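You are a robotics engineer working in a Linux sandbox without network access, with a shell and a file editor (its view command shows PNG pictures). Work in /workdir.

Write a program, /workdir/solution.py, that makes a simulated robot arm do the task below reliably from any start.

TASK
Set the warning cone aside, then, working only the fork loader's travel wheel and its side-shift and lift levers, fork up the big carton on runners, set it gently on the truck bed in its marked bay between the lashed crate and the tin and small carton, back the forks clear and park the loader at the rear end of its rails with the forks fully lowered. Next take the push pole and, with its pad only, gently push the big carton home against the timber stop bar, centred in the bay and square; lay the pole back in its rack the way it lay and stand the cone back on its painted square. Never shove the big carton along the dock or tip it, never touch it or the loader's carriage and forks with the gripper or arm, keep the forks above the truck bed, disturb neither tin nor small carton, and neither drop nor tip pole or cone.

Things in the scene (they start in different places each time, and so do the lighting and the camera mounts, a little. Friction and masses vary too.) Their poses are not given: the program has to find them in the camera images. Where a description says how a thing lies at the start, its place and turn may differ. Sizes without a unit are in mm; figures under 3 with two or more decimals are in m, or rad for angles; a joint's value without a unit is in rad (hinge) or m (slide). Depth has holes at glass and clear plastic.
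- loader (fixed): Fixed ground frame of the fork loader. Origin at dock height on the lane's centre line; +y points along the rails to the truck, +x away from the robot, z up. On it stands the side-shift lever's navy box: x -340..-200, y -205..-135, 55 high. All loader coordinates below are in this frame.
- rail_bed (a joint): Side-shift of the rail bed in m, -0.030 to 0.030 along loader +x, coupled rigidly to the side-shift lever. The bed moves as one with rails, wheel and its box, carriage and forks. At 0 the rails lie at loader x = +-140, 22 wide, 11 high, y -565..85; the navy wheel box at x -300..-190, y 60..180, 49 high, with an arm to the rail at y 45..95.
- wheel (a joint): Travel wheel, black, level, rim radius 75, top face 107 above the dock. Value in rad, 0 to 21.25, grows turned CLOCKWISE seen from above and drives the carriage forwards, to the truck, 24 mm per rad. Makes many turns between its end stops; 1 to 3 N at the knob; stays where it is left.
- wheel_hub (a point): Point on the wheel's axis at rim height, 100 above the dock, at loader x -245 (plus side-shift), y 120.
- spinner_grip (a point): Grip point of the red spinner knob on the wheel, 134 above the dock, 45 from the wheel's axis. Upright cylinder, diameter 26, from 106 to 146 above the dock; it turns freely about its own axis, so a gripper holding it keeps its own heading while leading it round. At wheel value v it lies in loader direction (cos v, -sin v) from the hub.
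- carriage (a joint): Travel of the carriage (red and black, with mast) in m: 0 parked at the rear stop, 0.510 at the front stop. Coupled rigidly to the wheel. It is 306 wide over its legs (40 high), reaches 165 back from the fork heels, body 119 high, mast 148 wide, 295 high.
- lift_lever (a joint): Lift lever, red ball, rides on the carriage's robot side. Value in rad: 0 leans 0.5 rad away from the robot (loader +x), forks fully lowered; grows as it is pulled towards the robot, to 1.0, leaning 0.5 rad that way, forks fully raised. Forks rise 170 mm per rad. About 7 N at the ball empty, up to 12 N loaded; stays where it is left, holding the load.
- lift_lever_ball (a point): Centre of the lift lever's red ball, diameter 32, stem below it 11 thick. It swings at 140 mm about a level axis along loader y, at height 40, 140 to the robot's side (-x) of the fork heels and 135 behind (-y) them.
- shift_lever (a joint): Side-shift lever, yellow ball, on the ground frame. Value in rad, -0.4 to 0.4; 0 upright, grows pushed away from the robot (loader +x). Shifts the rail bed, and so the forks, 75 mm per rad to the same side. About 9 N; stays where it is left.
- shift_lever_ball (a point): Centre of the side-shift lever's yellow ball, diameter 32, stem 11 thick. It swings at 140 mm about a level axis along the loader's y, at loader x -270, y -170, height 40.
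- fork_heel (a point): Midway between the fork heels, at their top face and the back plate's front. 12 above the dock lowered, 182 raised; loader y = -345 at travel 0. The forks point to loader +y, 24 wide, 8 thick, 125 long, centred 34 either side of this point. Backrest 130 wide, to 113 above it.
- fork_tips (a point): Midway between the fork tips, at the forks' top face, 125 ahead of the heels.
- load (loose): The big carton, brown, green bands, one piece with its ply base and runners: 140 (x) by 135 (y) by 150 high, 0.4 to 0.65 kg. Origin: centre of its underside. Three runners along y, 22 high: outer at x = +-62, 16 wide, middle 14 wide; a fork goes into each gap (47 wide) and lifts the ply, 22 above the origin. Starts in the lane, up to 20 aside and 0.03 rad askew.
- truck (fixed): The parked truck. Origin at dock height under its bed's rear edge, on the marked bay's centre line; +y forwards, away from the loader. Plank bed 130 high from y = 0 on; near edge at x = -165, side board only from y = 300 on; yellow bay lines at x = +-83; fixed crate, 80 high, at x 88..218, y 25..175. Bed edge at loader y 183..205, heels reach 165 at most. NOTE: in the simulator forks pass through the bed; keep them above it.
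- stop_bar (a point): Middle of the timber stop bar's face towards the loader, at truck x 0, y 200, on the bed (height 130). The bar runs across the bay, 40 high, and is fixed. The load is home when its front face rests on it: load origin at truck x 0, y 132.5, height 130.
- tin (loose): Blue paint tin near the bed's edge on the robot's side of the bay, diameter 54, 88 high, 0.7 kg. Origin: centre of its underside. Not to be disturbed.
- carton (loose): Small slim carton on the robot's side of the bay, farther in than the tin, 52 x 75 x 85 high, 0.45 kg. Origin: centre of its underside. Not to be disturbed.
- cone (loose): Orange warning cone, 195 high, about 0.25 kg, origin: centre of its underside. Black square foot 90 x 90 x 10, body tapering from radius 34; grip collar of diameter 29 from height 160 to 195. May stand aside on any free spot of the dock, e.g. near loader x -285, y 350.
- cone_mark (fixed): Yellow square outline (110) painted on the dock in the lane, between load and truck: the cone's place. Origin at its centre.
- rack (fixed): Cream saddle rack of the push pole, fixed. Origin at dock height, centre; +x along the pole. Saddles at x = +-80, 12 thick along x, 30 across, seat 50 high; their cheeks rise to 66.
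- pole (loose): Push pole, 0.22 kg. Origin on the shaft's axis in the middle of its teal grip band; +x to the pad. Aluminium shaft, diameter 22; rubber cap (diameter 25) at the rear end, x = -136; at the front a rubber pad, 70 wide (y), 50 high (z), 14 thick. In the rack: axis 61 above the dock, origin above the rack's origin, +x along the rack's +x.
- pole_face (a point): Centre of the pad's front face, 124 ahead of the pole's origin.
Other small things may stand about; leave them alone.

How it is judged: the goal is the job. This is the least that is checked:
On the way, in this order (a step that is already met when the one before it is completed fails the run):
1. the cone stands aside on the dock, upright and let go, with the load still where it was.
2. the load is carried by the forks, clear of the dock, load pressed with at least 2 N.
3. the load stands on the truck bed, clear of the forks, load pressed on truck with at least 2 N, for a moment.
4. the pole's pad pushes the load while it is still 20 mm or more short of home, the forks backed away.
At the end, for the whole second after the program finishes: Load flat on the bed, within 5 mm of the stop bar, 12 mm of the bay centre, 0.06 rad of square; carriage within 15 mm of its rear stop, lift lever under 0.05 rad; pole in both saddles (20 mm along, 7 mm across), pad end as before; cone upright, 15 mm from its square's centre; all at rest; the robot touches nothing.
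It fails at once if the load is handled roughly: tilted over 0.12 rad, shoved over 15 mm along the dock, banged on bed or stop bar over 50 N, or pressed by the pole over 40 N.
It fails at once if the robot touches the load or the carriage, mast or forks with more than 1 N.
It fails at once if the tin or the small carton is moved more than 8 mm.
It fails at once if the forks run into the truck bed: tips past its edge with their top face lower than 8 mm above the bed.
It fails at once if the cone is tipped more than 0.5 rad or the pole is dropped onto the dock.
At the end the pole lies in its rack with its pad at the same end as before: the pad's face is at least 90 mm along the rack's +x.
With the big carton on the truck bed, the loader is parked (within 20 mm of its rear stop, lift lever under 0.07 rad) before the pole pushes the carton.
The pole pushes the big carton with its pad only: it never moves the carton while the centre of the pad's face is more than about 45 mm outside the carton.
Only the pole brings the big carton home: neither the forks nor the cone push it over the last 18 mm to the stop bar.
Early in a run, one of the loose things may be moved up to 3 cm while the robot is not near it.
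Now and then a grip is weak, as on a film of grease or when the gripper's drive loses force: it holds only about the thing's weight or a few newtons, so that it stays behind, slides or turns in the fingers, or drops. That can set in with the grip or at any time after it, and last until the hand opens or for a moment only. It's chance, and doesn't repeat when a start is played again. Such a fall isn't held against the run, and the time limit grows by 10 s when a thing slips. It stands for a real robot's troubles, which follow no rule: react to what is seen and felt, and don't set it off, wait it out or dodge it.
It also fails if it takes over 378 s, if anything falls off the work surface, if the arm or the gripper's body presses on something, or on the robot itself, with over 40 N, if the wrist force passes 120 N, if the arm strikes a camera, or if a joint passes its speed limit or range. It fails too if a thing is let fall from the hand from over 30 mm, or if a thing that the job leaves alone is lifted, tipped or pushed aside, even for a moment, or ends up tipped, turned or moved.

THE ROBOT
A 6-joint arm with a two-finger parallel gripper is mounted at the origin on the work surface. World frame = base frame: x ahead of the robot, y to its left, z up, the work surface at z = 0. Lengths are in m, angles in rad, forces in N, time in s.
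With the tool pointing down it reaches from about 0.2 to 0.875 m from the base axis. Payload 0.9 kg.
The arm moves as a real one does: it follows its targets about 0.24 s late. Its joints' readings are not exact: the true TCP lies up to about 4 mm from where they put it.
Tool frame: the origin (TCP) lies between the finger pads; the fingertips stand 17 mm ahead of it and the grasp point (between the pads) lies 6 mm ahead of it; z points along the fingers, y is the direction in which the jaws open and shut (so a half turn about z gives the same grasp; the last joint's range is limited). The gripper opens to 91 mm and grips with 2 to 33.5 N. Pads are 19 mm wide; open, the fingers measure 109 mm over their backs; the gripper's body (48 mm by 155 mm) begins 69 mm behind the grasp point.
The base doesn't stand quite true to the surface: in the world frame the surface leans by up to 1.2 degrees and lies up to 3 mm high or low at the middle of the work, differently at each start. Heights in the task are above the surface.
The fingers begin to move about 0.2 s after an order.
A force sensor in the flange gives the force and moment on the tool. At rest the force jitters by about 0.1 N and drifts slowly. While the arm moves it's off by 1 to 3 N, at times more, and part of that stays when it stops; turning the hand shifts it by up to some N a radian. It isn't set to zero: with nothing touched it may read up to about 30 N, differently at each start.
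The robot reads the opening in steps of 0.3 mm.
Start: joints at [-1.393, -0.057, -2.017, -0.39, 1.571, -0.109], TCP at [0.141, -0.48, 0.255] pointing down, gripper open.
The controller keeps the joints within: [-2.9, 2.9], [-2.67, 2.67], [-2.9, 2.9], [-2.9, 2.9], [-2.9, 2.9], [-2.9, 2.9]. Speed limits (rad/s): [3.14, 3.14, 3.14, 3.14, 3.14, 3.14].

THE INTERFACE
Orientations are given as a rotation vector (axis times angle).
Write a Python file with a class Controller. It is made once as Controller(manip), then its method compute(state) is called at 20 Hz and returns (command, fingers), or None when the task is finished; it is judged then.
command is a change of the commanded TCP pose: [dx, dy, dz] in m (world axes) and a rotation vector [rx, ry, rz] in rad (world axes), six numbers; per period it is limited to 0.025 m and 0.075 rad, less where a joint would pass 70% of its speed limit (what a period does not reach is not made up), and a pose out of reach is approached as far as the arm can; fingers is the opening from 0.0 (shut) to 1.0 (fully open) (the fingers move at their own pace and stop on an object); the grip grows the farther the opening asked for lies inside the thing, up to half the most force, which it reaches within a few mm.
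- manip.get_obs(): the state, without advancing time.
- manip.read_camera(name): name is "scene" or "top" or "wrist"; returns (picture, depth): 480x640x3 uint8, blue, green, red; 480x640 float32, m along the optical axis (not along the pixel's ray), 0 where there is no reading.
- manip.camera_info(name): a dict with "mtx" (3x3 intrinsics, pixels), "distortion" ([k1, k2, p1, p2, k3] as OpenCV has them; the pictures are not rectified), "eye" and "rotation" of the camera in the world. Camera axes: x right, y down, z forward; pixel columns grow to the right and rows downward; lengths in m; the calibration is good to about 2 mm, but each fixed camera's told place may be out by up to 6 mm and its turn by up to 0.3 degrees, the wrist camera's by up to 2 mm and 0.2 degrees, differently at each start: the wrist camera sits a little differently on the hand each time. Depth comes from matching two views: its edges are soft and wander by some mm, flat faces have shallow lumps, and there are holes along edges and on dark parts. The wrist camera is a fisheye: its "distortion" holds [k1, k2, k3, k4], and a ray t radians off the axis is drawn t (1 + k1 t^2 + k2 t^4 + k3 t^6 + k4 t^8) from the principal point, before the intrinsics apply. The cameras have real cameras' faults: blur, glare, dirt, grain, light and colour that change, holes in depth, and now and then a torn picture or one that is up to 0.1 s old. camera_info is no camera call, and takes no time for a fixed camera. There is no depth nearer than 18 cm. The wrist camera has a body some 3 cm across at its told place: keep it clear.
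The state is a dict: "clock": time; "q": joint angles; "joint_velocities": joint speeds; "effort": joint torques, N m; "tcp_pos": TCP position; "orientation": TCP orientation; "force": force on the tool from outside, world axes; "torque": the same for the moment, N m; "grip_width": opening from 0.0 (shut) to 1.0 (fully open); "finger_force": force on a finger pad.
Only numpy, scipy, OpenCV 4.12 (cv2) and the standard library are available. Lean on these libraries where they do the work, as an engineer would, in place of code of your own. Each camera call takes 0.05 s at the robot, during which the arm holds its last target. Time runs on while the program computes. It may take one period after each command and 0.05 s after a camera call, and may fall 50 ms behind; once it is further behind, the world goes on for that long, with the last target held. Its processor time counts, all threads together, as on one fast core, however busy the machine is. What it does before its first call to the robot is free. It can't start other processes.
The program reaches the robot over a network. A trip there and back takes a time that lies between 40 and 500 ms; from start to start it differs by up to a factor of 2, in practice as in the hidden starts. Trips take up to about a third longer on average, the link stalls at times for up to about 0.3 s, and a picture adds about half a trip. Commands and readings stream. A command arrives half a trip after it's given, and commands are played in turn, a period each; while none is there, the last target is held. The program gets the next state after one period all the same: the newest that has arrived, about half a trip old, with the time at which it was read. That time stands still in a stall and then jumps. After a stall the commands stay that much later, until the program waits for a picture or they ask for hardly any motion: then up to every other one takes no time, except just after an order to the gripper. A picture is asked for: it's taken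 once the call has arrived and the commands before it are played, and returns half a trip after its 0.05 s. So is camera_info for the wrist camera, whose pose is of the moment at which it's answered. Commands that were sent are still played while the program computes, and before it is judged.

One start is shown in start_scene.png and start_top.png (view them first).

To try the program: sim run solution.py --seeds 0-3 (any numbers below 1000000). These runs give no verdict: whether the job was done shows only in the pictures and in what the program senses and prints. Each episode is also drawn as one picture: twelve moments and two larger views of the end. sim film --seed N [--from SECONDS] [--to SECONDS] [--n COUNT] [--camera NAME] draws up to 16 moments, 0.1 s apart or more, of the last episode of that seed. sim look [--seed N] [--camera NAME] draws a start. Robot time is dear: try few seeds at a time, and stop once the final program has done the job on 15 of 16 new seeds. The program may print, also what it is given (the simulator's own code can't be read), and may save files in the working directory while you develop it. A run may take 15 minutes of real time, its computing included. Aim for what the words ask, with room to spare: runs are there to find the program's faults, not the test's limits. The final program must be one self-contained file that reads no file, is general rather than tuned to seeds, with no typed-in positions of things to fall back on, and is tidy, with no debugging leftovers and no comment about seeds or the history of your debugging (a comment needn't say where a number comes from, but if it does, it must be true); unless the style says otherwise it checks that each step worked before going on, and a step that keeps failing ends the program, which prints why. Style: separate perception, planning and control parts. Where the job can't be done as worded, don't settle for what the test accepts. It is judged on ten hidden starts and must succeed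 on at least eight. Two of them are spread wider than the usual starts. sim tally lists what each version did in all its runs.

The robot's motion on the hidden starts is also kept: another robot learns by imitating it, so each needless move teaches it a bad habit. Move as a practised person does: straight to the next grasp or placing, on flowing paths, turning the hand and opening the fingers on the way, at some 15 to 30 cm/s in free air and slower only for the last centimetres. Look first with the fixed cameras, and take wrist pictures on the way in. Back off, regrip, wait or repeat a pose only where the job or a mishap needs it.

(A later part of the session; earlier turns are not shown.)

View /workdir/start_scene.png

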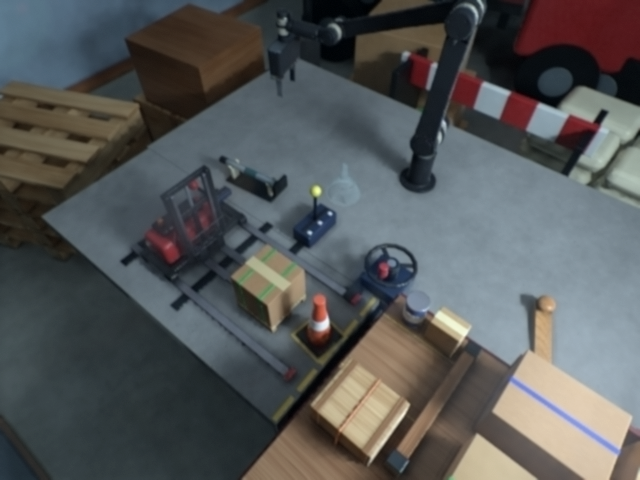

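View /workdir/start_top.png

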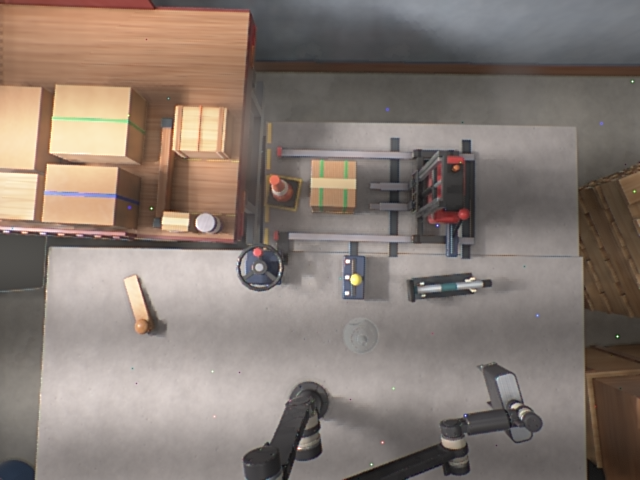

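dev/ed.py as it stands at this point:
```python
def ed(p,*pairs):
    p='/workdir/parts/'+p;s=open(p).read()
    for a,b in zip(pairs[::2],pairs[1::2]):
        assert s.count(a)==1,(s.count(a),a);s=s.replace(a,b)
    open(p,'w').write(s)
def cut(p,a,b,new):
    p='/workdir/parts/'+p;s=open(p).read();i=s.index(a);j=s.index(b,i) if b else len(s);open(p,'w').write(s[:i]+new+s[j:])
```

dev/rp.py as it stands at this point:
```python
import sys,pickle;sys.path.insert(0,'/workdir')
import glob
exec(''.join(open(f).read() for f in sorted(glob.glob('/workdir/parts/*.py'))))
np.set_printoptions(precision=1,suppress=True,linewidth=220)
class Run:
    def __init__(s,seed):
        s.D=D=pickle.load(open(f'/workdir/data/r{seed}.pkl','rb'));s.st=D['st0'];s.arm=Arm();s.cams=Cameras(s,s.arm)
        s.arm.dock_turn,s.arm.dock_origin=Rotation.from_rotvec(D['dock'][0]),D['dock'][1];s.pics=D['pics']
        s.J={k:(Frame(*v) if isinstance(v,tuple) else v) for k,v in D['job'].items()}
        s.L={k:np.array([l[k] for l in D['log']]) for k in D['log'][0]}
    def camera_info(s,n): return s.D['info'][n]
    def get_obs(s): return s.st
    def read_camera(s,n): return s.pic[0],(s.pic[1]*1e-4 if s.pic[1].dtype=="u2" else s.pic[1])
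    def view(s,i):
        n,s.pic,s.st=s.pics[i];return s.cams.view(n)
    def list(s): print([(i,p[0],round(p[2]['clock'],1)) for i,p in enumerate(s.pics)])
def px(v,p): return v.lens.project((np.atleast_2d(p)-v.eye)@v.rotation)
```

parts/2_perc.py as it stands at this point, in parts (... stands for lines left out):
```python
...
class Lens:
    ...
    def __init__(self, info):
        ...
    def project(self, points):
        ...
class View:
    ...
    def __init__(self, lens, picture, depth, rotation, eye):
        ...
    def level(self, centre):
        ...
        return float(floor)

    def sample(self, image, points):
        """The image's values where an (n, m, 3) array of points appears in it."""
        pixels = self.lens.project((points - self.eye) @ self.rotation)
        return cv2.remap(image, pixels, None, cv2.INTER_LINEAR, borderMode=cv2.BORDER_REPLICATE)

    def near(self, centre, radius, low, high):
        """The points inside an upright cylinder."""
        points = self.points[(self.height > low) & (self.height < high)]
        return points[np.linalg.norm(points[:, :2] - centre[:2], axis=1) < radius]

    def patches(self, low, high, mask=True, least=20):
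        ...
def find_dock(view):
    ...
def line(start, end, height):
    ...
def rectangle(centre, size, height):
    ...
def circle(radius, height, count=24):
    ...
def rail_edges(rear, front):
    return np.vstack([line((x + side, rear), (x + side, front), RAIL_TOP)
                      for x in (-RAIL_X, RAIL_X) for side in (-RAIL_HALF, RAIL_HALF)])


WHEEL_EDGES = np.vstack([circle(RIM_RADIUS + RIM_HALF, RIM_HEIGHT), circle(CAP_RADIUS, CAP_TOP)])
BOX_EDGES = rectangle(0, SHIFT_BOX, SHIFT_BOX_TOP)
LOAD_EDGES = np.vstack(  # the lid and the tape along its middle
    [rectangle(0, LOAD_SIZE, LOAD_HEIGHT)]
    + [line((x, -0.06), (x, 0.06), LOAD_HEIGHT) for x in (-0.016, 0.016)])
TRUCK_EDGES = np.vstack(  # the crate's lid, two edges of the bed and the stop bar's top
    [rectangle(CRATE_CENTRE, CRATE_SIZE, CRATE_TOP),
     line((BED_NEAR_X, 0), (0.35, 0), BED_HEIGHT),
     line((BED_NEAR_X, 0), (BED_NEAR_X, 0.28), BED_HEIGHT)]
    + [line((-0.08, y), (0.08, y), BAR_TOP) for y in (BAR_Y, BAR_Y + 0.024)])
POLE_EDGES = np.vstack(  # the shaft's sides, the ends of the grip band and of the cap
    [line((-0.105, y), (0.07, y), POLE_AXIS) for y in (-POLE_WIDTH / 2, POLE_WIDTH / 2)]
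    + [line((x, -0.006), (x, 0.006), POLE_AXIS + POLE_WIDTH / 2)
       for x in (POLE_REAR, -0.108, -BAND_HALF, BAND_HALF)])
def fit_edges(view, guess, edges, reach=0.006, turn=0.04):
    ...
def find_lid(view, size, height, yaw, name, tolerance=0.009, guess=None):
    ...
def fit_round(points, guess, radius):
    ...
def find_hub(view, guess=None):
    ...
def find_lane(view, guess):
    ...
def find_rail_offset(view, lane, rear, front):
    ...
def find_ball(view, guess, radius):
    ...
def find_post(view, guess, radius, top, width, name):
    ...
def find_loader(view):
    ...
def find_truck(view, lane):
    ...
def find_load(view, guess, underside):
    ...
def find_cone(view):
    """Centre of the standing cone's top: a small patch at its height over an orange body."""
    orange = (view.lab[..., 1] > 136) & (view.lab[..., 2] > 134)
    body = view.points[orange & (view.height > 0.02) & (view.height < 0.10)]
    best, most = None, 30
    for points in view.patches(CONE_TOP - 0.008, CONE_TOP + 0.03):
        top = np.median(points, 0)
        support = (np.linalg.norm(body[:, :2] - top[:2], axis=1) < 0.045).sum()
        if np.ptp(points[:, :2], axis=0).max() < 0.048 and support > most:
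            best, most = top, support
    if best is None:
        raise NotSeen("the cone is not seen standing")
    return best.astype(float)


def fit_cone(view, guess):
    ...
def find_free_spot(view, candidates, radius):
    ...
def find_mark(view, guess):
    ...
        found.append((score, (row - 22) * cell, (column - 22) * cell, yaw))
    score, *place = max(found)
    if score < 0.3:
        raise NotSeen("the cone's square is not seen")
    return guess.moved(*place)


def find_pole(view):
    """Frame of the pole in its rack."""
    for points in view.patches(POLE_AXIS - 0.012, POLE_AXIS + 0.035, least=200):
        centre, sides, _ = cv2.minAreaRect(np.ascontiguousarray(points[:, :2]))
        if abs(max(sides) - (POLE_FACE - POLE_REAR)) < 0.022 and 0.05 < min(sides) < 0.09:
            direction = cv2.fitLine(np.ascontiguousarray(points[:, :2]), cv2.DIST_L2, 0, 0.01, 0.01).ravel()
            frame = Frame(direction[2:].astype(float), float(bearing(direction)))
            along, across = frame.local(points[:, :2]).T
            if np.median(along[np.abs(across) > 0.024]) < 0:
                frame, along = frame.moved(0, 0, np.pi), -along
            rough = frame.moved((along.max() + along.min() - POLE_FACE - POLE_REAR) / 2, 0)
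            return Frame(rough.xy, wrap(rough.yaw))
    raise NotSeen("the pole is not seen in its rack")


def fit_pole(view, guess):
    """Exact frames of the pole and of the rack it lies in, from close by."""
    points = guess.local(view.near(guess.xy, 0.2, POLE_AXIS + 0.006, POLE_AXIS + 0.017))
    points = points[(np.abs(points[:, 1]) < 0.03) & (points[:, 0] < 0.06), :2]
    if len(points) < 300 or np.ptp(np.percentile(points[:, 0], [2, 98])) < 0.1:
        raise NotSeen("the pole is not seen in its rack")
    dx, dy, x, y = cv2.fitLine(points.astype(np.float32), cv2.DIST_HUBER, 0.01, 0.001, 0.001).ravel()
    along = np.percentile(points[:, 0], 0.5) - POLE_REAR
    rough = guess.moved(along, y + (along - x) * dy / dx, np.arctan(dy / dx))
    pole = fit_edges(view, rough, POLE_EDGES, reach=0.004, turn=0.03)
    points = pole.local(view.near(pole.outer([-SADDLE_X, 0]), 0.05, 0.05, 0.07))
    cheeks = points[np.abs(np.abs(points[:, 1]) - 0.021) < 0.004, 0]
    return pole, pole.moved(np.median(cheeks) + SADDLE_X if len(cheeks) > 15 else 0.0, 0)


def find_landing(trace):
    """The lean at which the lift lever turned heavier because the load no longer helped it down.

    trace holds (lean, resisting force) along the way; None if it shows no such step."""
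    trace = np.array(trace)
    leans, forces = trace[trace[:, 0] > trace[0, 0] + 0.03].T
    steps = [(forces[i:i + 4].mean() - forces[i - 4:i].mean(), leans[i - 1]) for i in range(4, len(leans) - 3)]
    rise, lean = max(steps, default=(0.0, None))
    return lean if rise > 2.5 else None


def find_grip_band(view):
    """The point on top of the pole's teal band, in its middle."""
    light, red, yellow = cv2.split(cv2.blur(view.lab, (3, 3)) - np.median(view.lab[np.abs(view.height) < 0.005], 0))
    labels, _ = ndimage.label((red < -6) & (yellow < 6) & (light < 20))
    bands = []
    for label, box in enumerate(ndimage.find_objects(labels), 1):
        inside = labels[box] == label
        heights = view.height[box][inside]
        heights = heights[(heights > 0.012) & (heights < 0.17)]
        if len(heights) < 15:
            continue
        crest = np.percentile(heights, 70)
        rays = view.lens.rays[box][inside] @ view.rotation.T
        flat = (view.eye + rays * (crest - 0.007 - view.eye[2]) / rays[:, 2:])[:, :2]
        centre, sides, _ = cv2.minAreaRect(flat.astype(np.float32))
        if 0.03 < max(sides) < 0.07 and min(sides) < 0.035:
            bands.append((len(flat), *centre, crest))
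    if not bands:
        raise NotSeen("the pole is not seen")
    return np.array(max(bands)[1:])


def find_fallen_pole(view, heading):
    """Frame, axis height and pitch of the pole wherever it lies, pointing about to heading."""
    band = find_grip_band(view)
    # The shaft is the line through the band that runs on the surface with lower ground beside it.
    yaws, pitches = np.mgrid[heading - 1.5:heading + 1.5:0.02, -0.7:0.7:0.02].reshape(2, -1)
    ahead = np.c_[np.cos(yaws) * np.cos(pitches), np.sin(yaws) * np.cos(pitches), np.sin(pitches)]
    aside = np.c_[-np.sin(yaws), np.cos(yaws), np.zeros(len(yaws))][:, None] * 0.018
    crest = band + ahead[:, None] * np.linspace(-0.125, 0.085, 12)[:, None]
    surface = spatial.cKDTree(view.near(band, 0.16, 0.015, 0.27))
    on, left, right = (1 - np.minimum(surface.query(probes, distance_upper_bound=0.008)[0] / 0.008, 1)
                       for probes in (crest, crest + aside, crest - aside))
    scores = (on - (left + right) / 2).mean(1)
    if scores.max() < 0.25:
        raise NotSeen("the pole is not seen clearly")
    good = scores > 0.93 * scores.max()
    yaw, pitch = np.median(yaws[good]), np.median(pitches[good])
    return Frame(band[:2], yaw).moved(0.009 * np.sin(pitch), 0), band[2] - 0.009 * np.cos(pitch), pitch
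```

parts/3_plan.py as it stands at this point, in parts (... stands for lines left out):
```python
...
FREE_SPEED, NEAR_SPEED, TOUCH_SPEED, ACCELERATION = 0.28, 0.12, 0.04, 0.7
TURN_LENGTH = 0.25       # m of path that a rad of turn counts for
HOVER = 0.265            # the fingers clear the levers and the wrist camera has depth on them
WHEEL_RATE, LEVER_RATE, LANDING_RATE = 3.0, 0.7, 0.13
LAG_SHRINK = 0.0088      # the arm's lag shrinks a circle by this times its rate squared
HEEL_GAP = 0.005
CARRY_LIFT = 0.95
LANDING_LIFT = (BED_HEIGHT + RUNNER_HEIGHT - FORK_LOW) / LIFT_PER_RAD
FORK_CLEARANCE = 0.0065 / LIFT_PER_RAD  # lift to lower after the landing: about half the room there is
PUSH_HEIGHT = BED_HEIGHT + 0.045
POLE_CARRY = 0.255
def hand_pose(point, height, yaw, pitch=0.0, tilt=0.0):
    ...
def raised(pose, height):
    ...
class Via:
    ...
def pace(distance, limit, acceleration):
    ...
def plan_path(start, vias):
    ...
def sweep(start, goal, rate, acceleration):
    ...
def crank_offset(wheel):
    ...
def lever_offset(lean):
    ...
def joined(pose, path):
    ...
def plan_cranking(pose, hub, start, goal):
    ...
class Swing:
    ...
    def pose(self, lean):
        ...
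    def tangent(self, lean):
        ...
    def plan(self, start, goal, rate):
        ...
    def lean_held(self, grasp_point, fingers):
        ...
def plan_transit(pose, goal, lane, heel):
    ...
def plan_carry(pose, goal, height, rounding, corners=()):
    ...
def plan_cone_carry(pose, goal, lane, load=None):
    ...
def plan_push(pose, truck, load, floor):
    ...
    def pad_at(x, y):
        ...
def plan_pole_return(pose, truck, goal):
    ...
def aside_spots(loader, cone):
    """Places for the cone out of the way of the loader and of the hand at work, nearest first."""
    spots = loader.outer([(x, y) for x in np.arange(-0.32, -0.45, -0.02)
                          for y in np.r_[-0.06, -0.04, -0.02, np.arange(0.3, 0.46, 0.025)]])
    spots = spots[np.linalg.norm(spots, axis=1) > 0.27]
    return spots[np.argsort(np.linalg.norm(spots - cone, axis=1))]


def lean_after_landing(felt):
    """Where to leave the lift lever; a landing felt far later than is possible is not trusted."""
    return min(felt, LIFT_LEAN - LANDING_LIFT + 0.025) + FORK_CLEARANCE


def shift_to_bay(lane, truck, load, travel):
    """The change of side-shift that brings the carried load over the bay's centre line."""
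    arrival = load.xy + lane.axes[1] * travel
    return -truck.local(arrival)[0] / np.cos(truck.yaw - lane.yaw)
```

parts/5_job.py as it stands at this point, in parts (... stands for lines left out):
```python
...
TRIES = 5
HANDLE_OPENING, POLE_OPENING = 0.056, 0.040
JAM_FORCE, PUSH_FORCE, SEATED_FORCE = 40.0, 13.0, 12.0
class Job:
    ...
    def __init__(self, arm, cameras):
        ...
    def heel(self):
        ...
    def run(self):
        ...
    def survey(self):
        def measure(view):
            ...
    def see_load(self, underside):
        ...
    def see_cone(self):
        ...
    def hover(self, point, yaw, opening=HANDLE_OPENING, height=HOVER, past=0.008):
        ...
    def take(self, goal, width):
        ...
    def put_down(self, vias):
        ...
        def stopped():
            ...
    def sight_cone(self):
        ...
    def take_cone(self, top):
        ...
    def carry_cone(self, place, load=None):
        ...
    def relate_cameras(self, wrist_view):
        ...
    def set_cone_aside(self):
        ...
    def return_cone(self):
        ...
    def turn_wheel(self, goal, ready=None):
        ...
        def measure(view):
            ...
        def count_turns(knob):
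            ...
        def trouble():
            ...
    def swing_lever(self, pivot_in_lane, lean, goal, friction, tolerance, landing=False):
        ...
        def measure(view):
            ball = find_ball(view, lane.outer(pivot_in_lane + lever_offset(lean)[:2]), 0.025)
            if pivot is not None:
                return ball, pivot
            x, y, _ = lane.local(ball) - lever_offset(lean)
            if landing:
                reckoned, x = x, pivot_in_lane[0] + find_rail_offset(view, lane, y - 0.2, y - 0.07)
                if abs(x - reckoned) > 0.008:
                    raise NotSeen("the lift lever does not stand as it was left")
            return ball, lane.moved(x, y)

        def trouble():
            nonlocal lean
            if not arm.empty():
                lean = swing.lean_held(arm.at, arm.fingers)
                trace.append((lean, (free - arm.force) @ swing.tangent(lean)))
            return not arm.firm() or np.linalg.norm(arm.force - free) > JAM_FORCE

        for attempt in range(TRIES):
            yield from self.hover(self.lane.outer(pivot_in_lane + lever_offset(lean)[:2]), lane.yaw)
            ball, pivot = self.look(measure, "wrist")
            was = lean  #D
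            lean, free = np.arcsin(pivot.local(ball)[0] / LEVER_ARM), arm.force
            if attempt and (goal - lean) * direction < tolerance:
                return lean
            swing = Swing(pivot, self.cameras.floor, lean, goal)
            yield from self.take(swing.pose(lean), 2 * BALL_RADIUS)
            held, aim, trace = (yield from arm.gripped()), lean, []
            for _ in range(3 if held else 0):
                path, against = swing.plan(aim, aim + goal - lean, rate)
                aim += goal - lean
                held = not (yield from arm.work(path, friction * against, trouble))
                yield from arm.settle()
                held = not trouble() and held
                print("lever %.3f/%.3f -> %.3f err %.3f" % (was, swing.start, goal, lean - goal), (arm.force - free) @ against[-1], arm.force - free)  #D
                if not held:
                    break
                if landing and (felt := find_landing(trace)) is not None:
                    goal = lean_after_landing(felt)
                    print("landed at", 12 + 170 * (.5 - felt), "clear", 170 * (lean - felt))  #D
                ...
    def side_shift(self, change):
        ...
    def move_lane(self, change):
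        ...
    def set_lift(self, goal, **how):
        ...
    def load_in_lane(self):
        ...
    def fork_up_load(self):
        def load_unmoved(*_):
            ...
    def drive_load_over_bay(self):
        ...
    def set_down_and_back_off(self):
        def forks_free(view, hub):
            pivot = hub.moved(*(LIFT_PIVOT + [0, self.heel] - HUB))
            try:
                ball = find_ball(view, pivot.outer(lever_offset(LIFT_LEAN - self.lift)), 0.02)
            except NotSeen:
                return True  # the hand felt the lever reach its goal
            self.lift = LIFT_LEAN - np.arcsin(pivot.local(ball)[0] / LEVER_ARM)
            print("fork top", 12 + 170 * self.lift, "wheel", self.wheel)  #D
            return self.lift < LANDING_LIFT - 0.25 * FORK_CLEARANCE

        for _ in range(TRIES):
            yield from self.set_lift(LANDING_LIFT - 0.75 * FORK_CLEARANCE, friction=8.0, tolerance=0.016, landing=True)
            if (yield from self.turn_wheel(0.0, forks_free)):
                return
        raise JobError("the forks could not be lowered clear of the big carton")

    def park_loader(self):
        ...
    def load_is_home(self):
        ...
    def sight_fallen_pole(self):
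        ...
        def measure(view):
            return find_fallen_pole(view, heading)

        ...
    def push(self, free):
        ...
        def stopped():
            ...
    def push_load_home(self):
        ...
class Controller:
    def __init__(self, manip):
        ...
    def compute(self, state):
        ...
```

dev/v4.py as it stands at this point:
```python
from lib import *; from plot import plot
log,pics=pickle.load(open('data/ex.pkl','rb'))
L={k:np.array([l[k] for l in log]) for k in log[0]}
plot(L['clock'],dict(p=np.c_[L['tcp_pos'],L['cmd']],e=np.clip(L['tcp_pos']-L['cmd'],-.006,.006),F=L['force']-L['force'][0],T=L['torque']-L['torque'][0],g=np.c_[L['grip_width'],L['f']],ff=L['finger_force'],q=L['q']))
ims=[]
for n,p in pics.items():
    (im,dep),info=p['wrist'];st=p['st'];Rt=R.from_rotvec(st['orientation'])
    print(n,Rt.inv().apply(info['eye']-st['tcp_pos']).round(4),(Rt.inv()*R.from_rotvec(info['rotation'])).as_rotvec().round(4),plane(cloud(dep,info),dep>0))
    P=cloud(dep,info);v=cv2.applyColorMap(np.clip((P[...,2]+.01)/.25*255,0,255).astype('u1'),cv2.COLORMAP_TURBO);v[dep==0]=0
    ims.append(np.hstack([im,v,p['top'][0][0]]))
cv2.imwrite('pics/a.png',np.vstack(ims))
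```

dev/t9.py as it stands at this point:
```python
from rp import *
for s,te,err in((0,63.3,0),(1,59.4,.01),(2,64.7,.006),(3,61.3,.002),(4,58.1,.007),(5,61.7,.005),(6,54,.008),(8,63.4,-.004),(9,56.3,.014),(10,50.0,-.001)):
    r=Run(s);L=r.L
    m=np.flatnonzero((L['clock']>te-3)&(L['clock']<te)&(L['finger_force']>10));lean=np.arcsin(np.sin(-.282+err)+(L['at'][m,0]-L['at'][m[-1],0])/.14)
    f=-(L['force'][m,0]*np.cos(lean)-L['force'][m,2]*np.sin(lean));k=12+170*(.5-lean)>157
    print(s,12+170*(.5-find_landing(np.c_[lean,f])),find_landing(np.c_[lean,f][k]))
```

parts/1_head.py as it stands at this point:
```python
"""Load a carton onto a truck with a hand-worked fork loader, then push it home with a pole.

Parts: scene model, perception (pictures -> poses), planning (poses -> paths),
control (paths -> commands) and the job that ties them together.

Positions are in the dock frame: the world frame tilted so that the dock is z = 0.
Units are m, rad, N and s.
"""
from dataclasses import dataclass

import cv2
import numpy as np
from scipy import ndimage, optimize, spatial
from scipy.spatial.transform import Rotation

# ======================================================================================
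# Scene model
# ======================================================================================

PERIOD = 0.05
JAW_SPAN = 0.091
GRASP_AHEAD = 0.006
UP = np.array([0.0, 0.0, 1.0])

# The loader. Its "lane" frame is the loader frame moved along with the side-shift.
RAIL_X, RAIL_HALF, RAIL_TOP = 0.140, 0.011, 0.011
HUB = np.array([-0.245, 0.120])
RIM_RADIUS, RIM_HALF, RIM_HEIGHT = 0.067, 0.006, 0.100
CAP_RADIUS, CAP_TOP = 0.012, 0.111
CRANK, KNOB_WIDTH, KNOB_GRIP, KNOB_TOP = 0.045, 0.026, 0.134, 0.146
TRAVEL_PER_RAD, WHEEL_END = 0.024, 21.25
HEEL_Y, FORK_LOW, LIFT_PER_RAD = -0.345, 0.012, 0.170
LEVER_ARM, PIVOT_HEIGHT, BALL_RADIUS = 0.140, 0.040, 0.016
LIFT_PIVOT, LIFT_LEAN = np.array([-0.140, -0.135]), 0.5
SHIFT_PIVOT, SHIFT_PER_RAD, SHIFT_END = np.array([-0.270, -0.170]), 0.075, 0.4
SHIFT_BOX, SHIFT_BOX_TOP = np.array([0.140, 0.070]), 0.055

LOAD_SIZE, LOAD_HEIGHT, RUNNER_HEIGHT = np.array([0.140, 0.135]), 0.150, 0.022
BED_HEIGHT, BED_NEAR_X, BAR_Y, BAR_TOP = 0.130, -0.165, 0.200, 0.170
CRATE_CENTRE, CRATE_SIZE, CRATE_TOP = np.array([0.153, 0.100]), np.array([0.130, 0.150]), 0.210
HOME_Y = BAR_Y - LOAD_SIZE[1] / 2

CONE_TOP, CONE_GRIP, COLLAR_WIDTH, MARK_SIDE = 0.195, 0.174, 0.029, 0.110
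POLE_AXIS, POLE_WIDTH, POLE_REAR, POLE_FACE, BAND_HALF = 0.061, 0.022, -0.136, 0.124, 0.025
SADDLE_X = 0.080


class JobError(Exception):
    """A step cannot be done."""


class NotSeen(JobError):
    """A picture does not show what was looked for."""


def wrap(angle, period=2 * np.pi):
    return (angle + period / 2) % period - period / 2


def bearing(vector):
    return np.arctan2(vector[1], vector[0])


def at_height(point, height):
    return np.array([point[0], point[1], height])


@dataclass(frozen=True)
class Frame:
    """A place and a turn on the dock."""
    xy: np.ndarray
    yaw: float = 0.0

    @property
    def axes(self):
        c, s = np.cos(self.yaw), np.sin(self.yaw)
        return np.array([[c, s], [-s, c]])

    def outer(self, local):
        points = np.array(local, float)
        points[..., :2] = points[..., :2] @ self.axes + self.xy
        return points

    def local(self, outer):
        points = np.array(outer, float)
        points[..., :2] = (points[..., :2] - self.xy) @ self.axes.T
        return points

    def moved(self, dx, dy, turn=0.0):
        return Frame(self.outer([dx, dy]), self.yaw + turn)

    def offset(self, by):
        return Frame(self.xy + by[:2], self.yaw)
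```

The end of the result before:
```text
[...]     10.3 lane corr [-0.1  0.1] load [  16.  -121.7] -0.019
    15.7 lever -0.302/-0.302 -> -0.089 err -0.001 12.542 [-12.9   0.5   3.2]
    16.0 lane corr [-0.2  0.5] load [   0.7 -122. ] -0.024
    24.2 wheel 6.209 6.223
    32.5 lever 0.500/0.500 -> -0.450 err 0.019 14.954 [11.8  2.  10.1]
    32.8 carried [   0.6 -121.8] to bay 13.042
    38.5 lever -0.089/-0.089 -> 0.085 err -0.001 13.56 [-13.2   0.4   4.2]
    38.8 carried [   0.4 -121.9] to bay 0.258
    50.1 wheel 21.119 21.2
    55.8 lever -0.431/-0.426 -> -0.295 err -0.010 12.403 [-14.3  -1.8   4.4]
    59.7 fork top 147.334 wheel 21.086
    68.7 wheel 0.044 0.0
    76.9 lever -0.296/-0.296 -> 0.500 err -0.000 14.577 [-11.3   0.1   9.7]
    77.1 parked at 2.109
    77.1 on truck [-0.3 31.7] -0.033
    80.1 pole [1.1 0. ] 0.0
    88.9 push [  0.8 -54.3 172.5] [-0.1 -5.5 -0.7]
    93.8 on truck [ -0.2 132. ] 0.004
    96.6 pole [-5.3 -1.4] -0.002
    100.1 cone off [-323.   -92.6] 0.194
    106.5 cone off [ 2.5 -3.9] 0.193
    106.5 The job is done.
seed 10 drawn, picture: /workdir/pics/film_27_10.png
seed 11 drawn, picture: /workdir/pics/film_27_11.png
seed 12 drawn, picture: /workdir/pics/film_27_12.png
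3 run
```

```bash
cd /workdir/dev; python3 - <<'E'
from ed import *
cut('2_perc.py','    steps = [(forces','def find_grip_band','''    if len(forces) < 10:
        return None
    loaded, empty = np.median(forces[:6]), np.median(forces[-4:])
    if empty - loaded < 3.0:
        return None
    return leans[np.flatnonzero(ndimage.median_filter(forces, 3) < (loaded + empty) / 2)[-1]]


''')
cut('3_plan.py','def lean_after_landing','def shift_to_bay','''def lean_after_landing(felt):
    """Where to leave the lift lever, given the lean at which the landing was felt, if it was."""
    expected = LIFT_LEAN - LANDING_LIFT
    return (expected if felt is None else min(felt, expected + 0.025)) + FORK_CLEARANCE


''')
ed('5_job.py','''                if landing and (felt := find_landing(trace)) is not None:
                    goal = lean_after_landing(felt)
''','''                if landing:
                    goal = lean_after_landing(find_landing(trace))
                    felt = find_landing(trace) or 9  #D
''',"0.75 * FORK_CLEARANCE, friction=8.0","0.85 * FORK_CLEARANCE, friction=8.0")
E
cd ..; sed -i 's/(10,50.0,-.001)/(10,50.1,-.013),(11,59.3,-.018),(12,55.8,-.023)/' dev/t9.py; python3 dev/t9.py
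cat > dev/t10.py <<'E'
from rp import *
r=Run(7);r.list();ims=[]
for i,p in enumerate(r.pics):
    if 93<p[2]['clock']<99:
        v=r.view(i)
        try: t=find_cone(v);print(i,t*1e3);print(fit_cone(v,t[:2]))
        except NotSeen as e: print(i,e)
        ims.append(np.hstack([r.pic[0],cv2.applyColorMap(np.clip(np.nan_to_num(v.height)/.25*255,0,255).astype('u1'),cv2.COLORMAP_TURBO)]))
cv2.imwrite('pics/a.png',np.vstack([ims[0],ims[-1]]))
E
python3 dev/t10.py
```

View /workdir/pics/a.png

```text
0 153.42566154567044 None
1 154.6614356402769 None
2 150.57608676932364 None
3 151.99406722777186 None
4 154.9954235268777 None
5 151.47363857527458 None
6 150.87432924618884 None
8 152.90241709224233 None
9 151.20580905025236 None
10 155.64014972388662 None
11 151.00289145543792 None
12 152.66337692928437 None
[(0, 'top', 0.5), (1, 'top', 0.9), (2, 'wrist', 5.5), (3, 'top', 6.8), (4, 'top', 10.6), (5, 'wrist', 13.1), (6, 'top', 14.6), (7, 'wrist', 22.8), (8, 'top', 27.6), (9, 'wrist', 30.0), (10, 'top', 33.6), (11, 'wrist', 36.4), (12, 'wrist', 46.8), (13, 'wrist', 52.9), (14, 'wrist', 67.5), (15, 'top', 72.0), (16, 'wrist', 75.2), (17, 'top', 88.9), (18, 'wrist', 91.9), (19, 'wrist', 95.1), (20, 'wrist', 95.4), (21, 'wrist', 95.7), (22, 'top', 96.0), (23, 'wrist', 96.6), (24, 'wrist', 97.0), (25, 'wrist', 97.2), (26, 'top', 97.5), (27, 'wrist', 98.2), (28, 'wrist', 98.4), (29, 'wrist', 98.7), (30, 'wrist', 105.5)]
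19 the cone is not seen standing
20 the cone is not seen standing
21 the cone is not seen standing
22 [374.3  11.6 194.4]
[0.4 0.  0.2]
23 the cone is not seen standing
24 the cone is not seen standing
25 the cone is not seen standing
26 [376.2   9.1 196.3]
[0.4 0.  0.2]
27 the cone is not seen standing
28 the cone is not seen standing
29 [376.7  16.4 194.7]
[0.4 0.  0.2]
```

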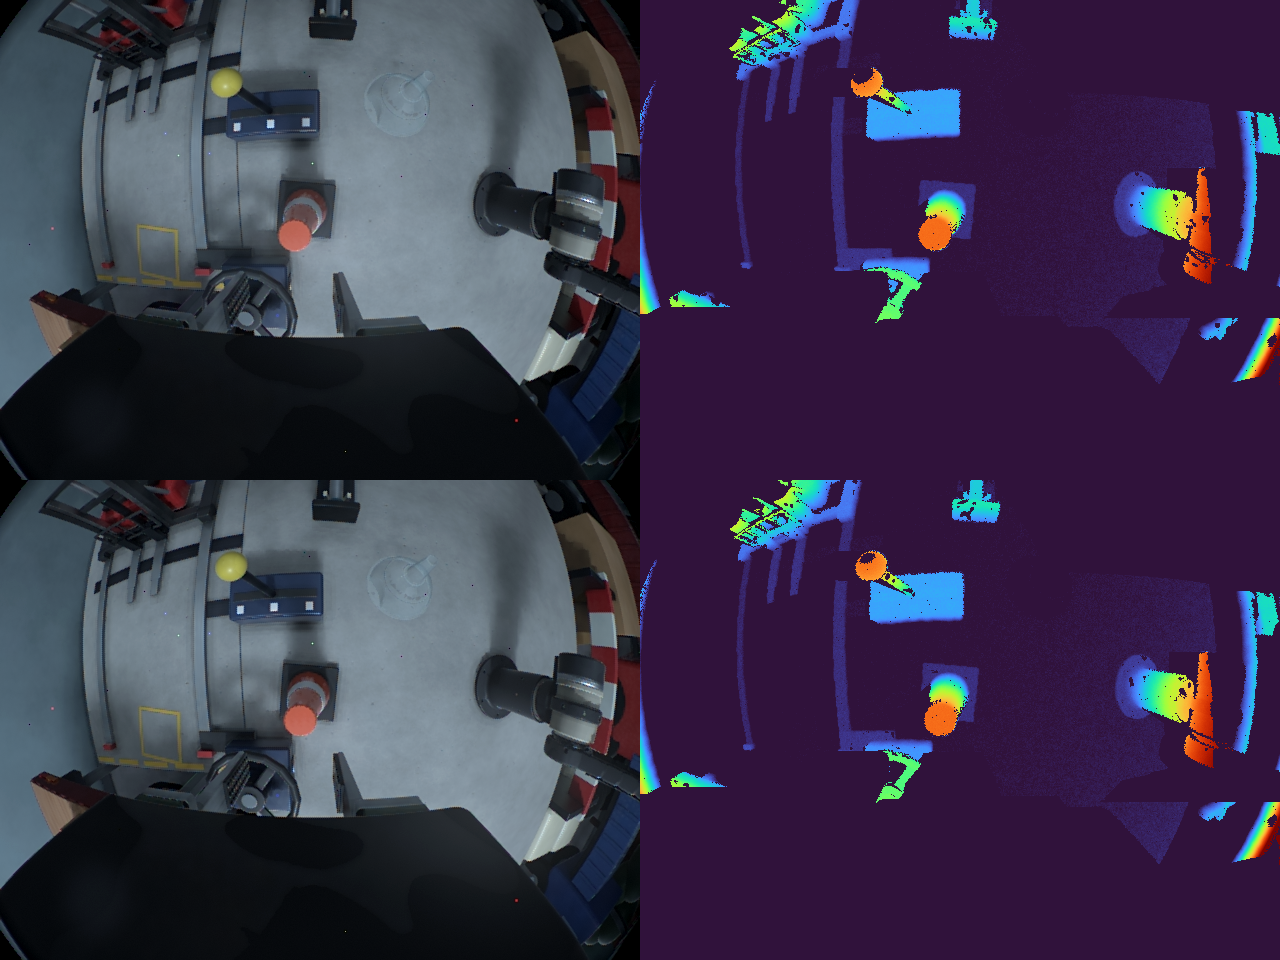

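```bash
cd /workdir/dev; python3 - <<'E'
from ed import *
ed('2_perc.py','''    def near(self''','''    def tint(self):
        """How much lighter, redder and yellower than the dock each pixel is."""
        dock = np.median(self.lab[::4, ::4][np.abs(self.height[::4, ::4]) < 0.006], 0)
        return cv2.split(cv2.blur(self.lab, (3, 3)) - dock)

    def near(self''',
"cv2.split(cv2.blur(view.lab, (3, 3)) - np.median(view.lab[np.abs(view.height) < 0.005], 0))","view.tint()",
'''    orange = (view.lab[..., 1] > 136) & (view.lab[..., 2] > 134)
    body = view.points[orange & (view.height > 0.02) & (view.height < 0.10)]''','''    _, red, _ = view.tint()
    body = view.points[(red > 4) & (view.height > 0.02) & (view.height < 0.115)
                       & (np.abs(view.height - SHIFT_BOX_TOP) > 0.008)]''',
'''    along = np.percentile(points[:, 0], 0.5) - POLE_REAR
    rough = guess.moved(along, y + (along - x) * dy / dx, np.arctan(dy / dx))
    pole = fit_edges(view, rough, POLE_EDGES''','''    shaft = guess.moved(0, y - x * dy / dx, np.arctan(dy / dx))
    # Along the shaft, bright metal alternates with the dark cap and the darker grip band.
    stations = np.arange(POLE_REAR - 0.04, 0.09, 0.001)
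    crest = np.array([[(x, y, POLE_AXIS + 0.01) for x in stations] for y in np.linspace(-0.005, 0.005, 5)])
    light = view.sample(view.lab, shaft.outer(crest))[..., 0].mean(0)
    metal = ((stations > POLE_CAP) & (np.abs(stations) > BAND_HALF))[40:-40].astype(np.float32)
    along = (cv2.matchTemplate(light, metal, cv2.TM_CCOEFF_NORMED).argmax() - 40) * 0.001
    pole = fit_edges(view, shaft.moved(along, 0), POLE_EDGES''',"POLE_REAR, -0.108,","POLE_REAR, POLE_CAP,",
'''def find_pole(view):
    """Frame of the pole in its rack."""''','''def find_pole(view, heading):
    """Frame of the pole in its rack, by its shape or, if the depth has holes, by its grip band."""''',
'''            return Frame(rough.xy, wrap(rough.yaw))
    raise NotSeen("the pole is not seen in its rack")''','''            return Frame(rough.xy, heading + wrap(rough.yaw - heading))
    return find_pole_by_band(view, heading)[0]''',"def find_fallen_pole","def find_pole_by_band")
ed('1_head.py',"SADDLE_X = 0.080","POLE_CAP, SADDLE_X = -0.108, 0.080")
ed('5_job.py',"find_pole(view)","find_pole(view, self.lane.yaw + np.pi / 2)","return find_fallen_pole","return find_pole_by_band")
E
cd ..; mkdir -p data/one; cat > dev/cap1.py <<'E'
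import pickle,time,numpy as np
class Controller:
    def __init__(s,m): s.m=m
    def compute(s,st):
        pickle.dump((s.m.read_camera('top'),s.m.camera_info('top')),open('/workdir/data/one/c.pkl','wb'))
E
for s in $(seq 100 159); do sim run dev/cap1.py --seeds $s >/dev/null; mv data/one/c.pkl data/one/$s.pkl; done
cat > dev/t11.py <<'E'
from rp import *
def rel(a,b): return np.r_[a.local(b.xy),b.yaw-a.yaw]*1000
lens=None
for s in range(100,160):
    pic,info=pickle.load(open(f'data/one/{s}.pkl','rb'));lens=lens or Lens(info);r=Rotation.from_rotvec(info['rotation']);dock=find_dock(View(lens,*pic,r,info['eye']))
    v=View(lens,*pic,dock[0].inv()*r,dock[0].inv().apply(info['eye']-dock[1]))
    try:
        lane,sh=find_loader(v);tr=find_truck(v,lane);ld=find_load(v,lane.moved(0,-.1),0);c=find_cone(v)[:2];p=find_pole(v,1.57);L=lane.moved(-sh,0)
        sp=find_free_spot(v,aside_spots(L,c),.07);n=len(v.near(lane.outer([-.073,-.48]),.016,.15,.19))
        z=plan_cone_carry(hand_pose(c,.174,0),hand_pose(sp,.174,0),lane,ld)[0].pose[2]
        print(s,'L',np.r_[L.xy,L.yaw,sh]*1e3,'hub%.1f'%(lane.local(find_hub(v))[0]*1e3+245),'ld',rel(L,ld).round(),'tr',rel(L,tr).round(),'c',(L.local(c)*1e3).round(),'p',rel(L,p).round(),L.local(sp)*1e3,n,round(z,2))
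    except NotSeen as e: print(s,'FAIL',e)
for s in range(13):
    r=Run(s);o=[]
    for i,p in enumerate(r.pics):
        if p[0]=='wrist':
            v=r.view(i)
            if abs(r.arm.at[2]-.16)<.02 and r.arm.at[1]<-.2:
                g=r.J.get('rack') or r.J['pole'];g=g.offset(r.J['offset'])
                for d in(0,.028): a,b=fit_pole(v,g.moved(d,0));o.append(np.r_[rel(g,a),rel(a,b)[0]])
    print(s,*o[:4])
E
python3 dev/t11.py; python3 dev/t10.py | tail -22 | head -6
```

```text
100 L [695.7   9.3 -25.5 -21. ] hub0.7 ld [  17. -106.   16.] tr [  2. 187. -16.] c [16. 72.] p [-256. -396. 1453.] [-320.  -20.] 64 0.24
101 L [700.7   6.3   4.6   0.4] hub-0.4 ld [ -8. -89. -16.] tr [ 12. 189.   7.] c [-4. 61.] p [-276. -459. 1598.] [-320.  -20.] 69 0.24
102 L [687.9  22.6  -8.3  14.9] hub-0.0 ld [   9. -113.   -5.] tr [ 15. 189. -10.] c [18. 52.] p [-324. -438. 1720.] [-320.  -20.] 59 0.24
103 L [687.5  11.1  21.1 -17.5] hub0.6 ld [  14. -128.   11.] tr [  3. 193.  12.] c [-15.  55.] p [-285. -463. 1506.] [-320.  -20.] 70 0.24
104 L [691.9  24.  -20.3   0.6] hub0.3 ld [ -6. -97.  -9.] tr [  3. 201.  -2.] c [-4. 57.] p [-320. -405. 1675.] [-320.  -20.] 75 0.24
105 L [701.2  44.   -3.2  -7.4] hub0.1 ld [  -4. -124.    3.] tr [  1. 190.   7.] c [ 7. 65.] p [-262. -481. 1633.] [-320.  -20.] 70 0.24
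106 L [700.4 -12.   -4.   16.3] hub0.8 ld [  19. -127.  -23.] tr [ -8. 184. -23.] c [-20.  56.] p [-299. -381. 1720.] [-320.  -20.] 70 0.24
107 L [694.4   4.9  13.6  22. ] hub0.4 ld [  -1. -131.   25.] tr [-12. 201. -18.] c [-10.  71.] p [-293. -388. 1539.] [-320.  -20.] 69 0.24
108 L [696.8  15.   -9.6  18.9] hub0.5 ld [ -10. -130.   20.] tr [ -3. 198.  -3.] c [-18.  65.] p [-330. -370. 1531.] [-320.  -20.] 79 0.24
109 L [687.6  19.6  -8.4 -18.2] hub-0.2 ld [   6. -126.   -0.] tr [  2. 206.  -3.] c [ 1. 53.] p [-348. -442. 1488.] [-320.  -20.] 67 0.24
110 L [687.9  12.4   1.6  -9.5] hub1.3 ld [-12. -90.   9.] tr [-14. 193. -15.] c [ 8. 70.] p [-349. -409. 1491.] [-320.  -20.] 66 0.24
111 L [684.5 -10.1   6.5 -18.9] hub1.0 ld [   9. -127.   17.] tr [-10. 188.   8.] c [11. 65.] p [-265. -428. 1471.] [-320.  -20.] 80 0.24
112 L [683.5  35.1 -28.2 -18.1] hub-0.7 ld [ -16. -110.  -18.] tr [ -5. 200.  14.] c [-16.  61.] p [-282. -383. 1622.] [-320.  -20.] 73 0.24
113 L [686.9  -1.1   5.4  13.6] hub1.5 ld [ -2. -84. -20.] tr [-14. 199.   2.] c [10. 57.] p [-263. -342. 1464.] [-320.  -20.] 65 0.24
114 L [690.3 -10.9  13.1 -21.9] hub0.8 ld [   4. -102.   -2.] tr [  9. 186. -28.] c [-3. 69.] p [-290. -366. 1446.] [-320.  -20.] 78 0.24
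115 L [694.6  17.7  17.7 -10.8] hub-0.1 ld [ -21. -128.   -0.] tr [-10. 194. -19.] c [-15.  65.] p [-275. -439. 1558.] [-320.  -20.] 75 0.24
116 L [680.5  34.1  25.9   7.7] hub0.7 ld [  -0. -105.   -2.] tr [ -8. 194. -16.] c [ 7. 68.] p [-293. -517. 1597.] [-320.  -20.] 69 0.24
117 L [695.7   2.1 -13.6  14.2] hub-0.1 ld [   1. -119.  -10.] tr [-10. 196. -10.] c [13. 55.] p [-341. -396. 1432.] [-320.  -20.] 83 0.24
118 L [697.7  32.7 -20.1  17.3] hub0.9 ld [  -0. -131.   25.] tr [ -6. 202.  14.] c [16. 69.] p [-288. -498. 1651.] [-320.  -20.] 73 0.24
119 L [699.2  30.2 -19.9  18.8] hub0.4 ld [   9. -134.  -29.] tr [ -0. 205.  14.] c [-1. 55.] p [-296. -361. 1506.] [-320.  -20.] 82 0.24
120 L [698.6 -14.2  10.8  -6.1] hub0.7 ld [   2. -106.   -7.] tr [ 12. 197.  -5.] c [-17.  56.] p [-305. -464. 1693.] [-320.  -20.] 71 0.24
121 L [687.7  -3.4   1.9  18.5] hub0.7 ld [  2. -94.   0.] tr [-12. 184.   6.] c [ 5. 59.] p [-282. -426. 1517.] [-320.  -20.] 80 0.24
122 L [689.9  -4.4 -21.6  -8.7] hub0.3 ld [  13. -108.  -18.] tr [  9. 204.   3.] c [ 2. 65.] p [-305. -358. 1580.] [-320.  -20.] 78 0.24
123 L [696.   -1.3 -14.6  14. ] hub0.3 ld [-11. -94. -10.] tr [ 10. 203. -13.] c [-13.  57.] p [-259. -449. 1698.] [-320.  -20.] 69 0.36
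124 L [708.6  25.8  11.7  21.5] hub-0.4 ld [  8. -88.   8.] tr [ -1. 192. -20.] c [16. 60.] p [-300. -473. 1698.] [-320.  -20.] 85 0.24
125 L [692.2  11.9 -18.5   9.5] hub-0.0 ld [-16. -95.  23.] tr [ -6. 187.   8.] c [-12.  55.] p [-274. -429. 1671.] [-320.  -20.] 69 0.24
126 L [682.7  30.   31.7   3.9] hub1.0 ld [ -18. -129.   22.] tr [ -3. 186. -22.] c [-10.  71.] p [-271. -482. 1492.] [-320.  -20.] 69 0.24
127 L [683.3   2.1  22.4   8.1] hub0.2 ld [  -7. -104.   23.] tr [ -6. 184. -14.] c [-20.  67.] p [-378. -378. 1433.] [-320.  -20.] 70 0.24
128 L [693.2  11.6  -3.   -6.8] hub0.5 ld [ -19. -105.   18.] tr [ -3. 193. -10.] c [15. 73.] p [-326. -469. 1664.] [-320.  -20.] 81 0.24
129 L [684.8   0.8  23.9  11.7] hub0.9 ld [  9. -93.   1.] tr [  6. 190.  24.] c [-10.  66.] p [-257. -363. 1504.] [-320.  -20.] 62 0.24
130 L [690.5  -1.5  -4.5  15. ] hub0.1 ld [  10. -111.    6.] tr [  4. 184.  11.] c [-23.  62.] p [-346. -393. 1708.] [-320.  -20.] 68 0.24
131 L [688.9  15.8 -21.9 -15.9] hub-0.8 ld [-17. -85.   5.] tr [  3. 204.   9.] c [-12.  55.] p [-261. -424. 1618.] [-320.  -20.] 78 0.24
132 L [688.4  23.3  21.9  -5. ] hub0.6 ld [  12. -103.   34.] tr [  9. 190.  22.] c [ 7. 65.] p [-281. -400. 1655.] [-320.  -20.] 63 0.24
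133 L [705.1  14.2   2.3 -11.1] hub0.5 ld [   2. -122.   17.] tr [ -1. 197.   9.] c [13. 67.] p [-332. -454. 1703.] [-320.  -20.] 70 0.24
134 L [697.4   6.8  16.4  -0.7] hub-0.0 ld [ -8. -95.  13.] tr [-10. 191. -11.] c [-13.  57.] p [-334. -417. 1444.] [-320.  -20.] 75 0.24
135 L [688.6  -1.6  32.   -0.5] hub0.2 ld [ -10. -125.  -11.] tr [ 11. 197. -20.] c [-4. 58.] p [-307. -486. 1566.] [-320.  -20.] 66 0.24
136 L [687.4  -0.5  -6.3   2.9] hub0.1 ld [  12. -109.  -23.] tr [-12. 201. -20.] c [15. 73.] p [-251. -435. 1551.] [-320.  -20.] 71 0.24
137 L [692.8   5.4   9.2 -22.5] hub1.5 ld [  -0. -111.   -8.] tr [-14. 194.  13.] c [ 7. 71.] p [-328. -378. 1566.] [-320.  -20.] 72 0.24
138 L [693.7  23.2  29.7  -7. ] hub0.9 ld [  12. -105.  -38.] tr [-15. 197. -15.] c [-8. 74.] p [-280. -485. 1450.] [-320.  -20.] 66 0.24
139 L [694.3  13.1 -23.9  19.3] hub0.2 ld [  17. -131.  -20.] tr [  9. 201. -22.] c [-20.  70.] p [-309. -380. 1549.] [-320.  -20.] 71 0.24
140 L [691.2  20.8 -11.8   2.3] hub0.1 ld [   5. -107.  -20.] tr [ -9. 206.   8.] c [ 8. 64.] p [-281. -471. 1728.] [-320.  -20.] 65 0.24
141 L [693.4  30.9 -20.9 -17.6] hub0.7 ld [   0. -103.   -4.] tr [ -2. 201.  -6.] c [-8. 74.] p [-347. -435. 1634.] [-320.  -20.] 64 0.24
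142 L [679.2   2.1  27.1  20.9] hub0.8 ld [ 11. -90. -18.] tr [ -7. 193.  12.] c [ 8. 69.] p [-311. -355. 1426.] [-320.  -20.] 84 0.24
143 L [689.7  35.9   8.8   2.6] hub0.5 ld [  7. -90. -23.] tr [ -4. 186.  11.] c [-0. 63.] p [-292. -451. 1613.] [-320.  -20.] 82 0.24
144 L [686.6  -7.1 -18.8 -18.8] hub0.8 ld [  -7. -130.   14.] tr [ -0. 186.  -7.] c [ 7. 60.] p [-327. -430. 1673.] [-320.  -20.] 78 0.24
145 L [690.9   2.6 -20.7 -18.1] hub-0.3 ld [  17. -101.   13.] tr [ -6. 205.  -5.] c [ 2. 68.] p [-335. -419. 1584.] [-320.  -20.] 67 0.24
146 L [697.   13.3  -4.2 -10.9] hub1.1 ld [  16. -126.   11.] tr [-13. 185. -15.] c [-4. 61.] p [-305. -435. 1539.] [-320.  -20.] 70 0.24
147 L [698.5  22.8   3.3 -21. ] hub0.6 ld [  11. -120.   16.] tr [ -5. 186. -22.] c [ 4. 62.] p [-348. -397. 1456.] [-320.  -20.] 80 0.24
148 L [693.4  11.2   9.2   1.8] hub-0.7 ld [ -4. -87. -14.] tr [ -1. 198.  23.] c [-11.  54.] p [-350. -432. 1674.] [-320.  -20.] 81 0.24
149 L [677.4   1.   15.8  -8.4] hub1.3 ld [  -1. -124.    9.] tr [  4. 193. -21.] c [ 9. 61.] p [-273. -422. 1457.] [-320.  -20.] 69 0.24
150 L [677.2  29.7 -13.9  12. ] hub-0.1 ld [  7. -98. -25.] tr [ -6. 191.   3.] c [ 1. 61.] p [-305. -397. 1681.] [-320.  -20.] 73 0.24
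151 L [687.2   9.1  15.7  -0.7] hub1.7 ld [  -4. -109.   19.] tr [ -5. 193.  21.] c [-11.  58.] p [-314. -392. 1451.] [-320.  -20.] 62 0.24
152 L [672.6   3.1   1.7  -4.9] hub0.1 ld [  1. -96. -15.] tr [ -7. 198.   3.] c [14. 69.] p [-283. -485. 1593.] [-320.  -20.] 75 0.24
153 L [700.5  18.5  19.6 -19.7] hub1.0 ld [ -5. -86.   3.] tr [  9. 184. -15.] c [12. 59.] p [-305. -403. 1646.] [-320.  -20.] 63 0.24
154 L [684.6  23.3 -15.2  -0.9] hub0.8 ld [  15. -131.   25.] tr [  7. 188.  20.] c [ 4. 70.] p [-298. -464. 1682.] [-320.  -20.] 73 0.24
155 L [690.3  29.2   5.8 -14. ] hub0.5 ld [-11. -99.  20.] tr [ -7. 192.   9.] c [-19.  72.] p [-299. -505. 1474.] [-320.  -20.] 78 0.24
156 L [686.6 -16.5 -26.   -1.4] hub-0.0 ld [-10. -96.   7.] tr [ -8. 186.  -7.] c [-23.  61.] p [-331. -418. 1558.] [-320.  -20.] 72 0.24
157 L [684.4  21.4 -19.5   7.1] hub0.8 ld [ -8. -89.   5.] tr [  7. 197. -23.] c [-19.  63.] p [-282. -488. 1643.] [-320.  -20.] 68 0.24
158 L [696.3  20.9   1.8 -11.6] hub-1.6 ld [  9. -84.  35.] tr [-13. 204. -20.] c [-20.  57.] p [-329. -417. 1635.] [-320.  -20.] 69 0.24
159 L [692.   14.7 -11.9 -21.2] hub0.6 ld [  18. -116.   15.] tr [-13. 191. -26.] c [11. 68.] p [-361. -417. 1539.] [-320.  -20.] 80 0.24
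0 [-0.   0.4  3.  -0.1] [ 0.   0.4  3.  -0.1]
1 [ 0.5  0.2  6.4 -0. ] [ 0.5  0.2  6.4 -0. ]
2 [ 4.   0.8 -5.5 -0.2] [ 4.   0.8 -5.5 -0.2]
3 [ 1.   0.6 11.8  0. ] [ 1.   0.6 11.8  0. ]
4 [-1.  -1.1  0.6 -0.4] [-1.  -1.1  0.6 -0.4]
5 [ 4.  -4.8 16.4  1.3] [ 4.  -4.8 16.4  1.3]
6 [-0.   1.8  4.  -0.5] [ 0.   1.8  4.  -0.5]
7 [ 0.   0.  -1.3  0. ] [ 0.   0.  -1.3  0. ] [-1.  -1.5  3.   1. ] [-1.  -1.5  3.   1. ]
8 [ 0.5  0.   0.  -0.5] [ 0.5  0.   0.  -0.5] [-0.  -1.2 -1.   0.2] [ 0.  -1.2 -1.   0.2]
9 [-0.5  0.   0.   0.5] [-0.5  0.   0.   0.5] [-1.   0.1  0.7  0. ] [-1.   0.1  0.7  0. ]
10 [-0.   0.  -0.4 -0. ] [-0.   0.  -0.4 -0. ] [-1.5 -2.4  5.   1.2] [-1.5 -2.4  5.   1.2]
11 [-0.4 -0.  -0.   0.4] [-0.4 -0.  -0.   0.4] [-1.4 -1.3  0.5  0.8] [-1.4 -1.3  0.5  0.8]
12 [-1.   0.   0.5  1. ] [-0.8  0.   0.5  0.8] [-5.4 -1.3 -0.5  5.1] [-5.4 -1.3 -0.5  5.1]
19 [376.7  16.4 194.5]
[0.4 0.  0.2]
20 [376.5  16.5 194.5]
[0.4 0.  0.2]
21 [376.6  16.6 194.5]
[0.4 0.  0.2]
```

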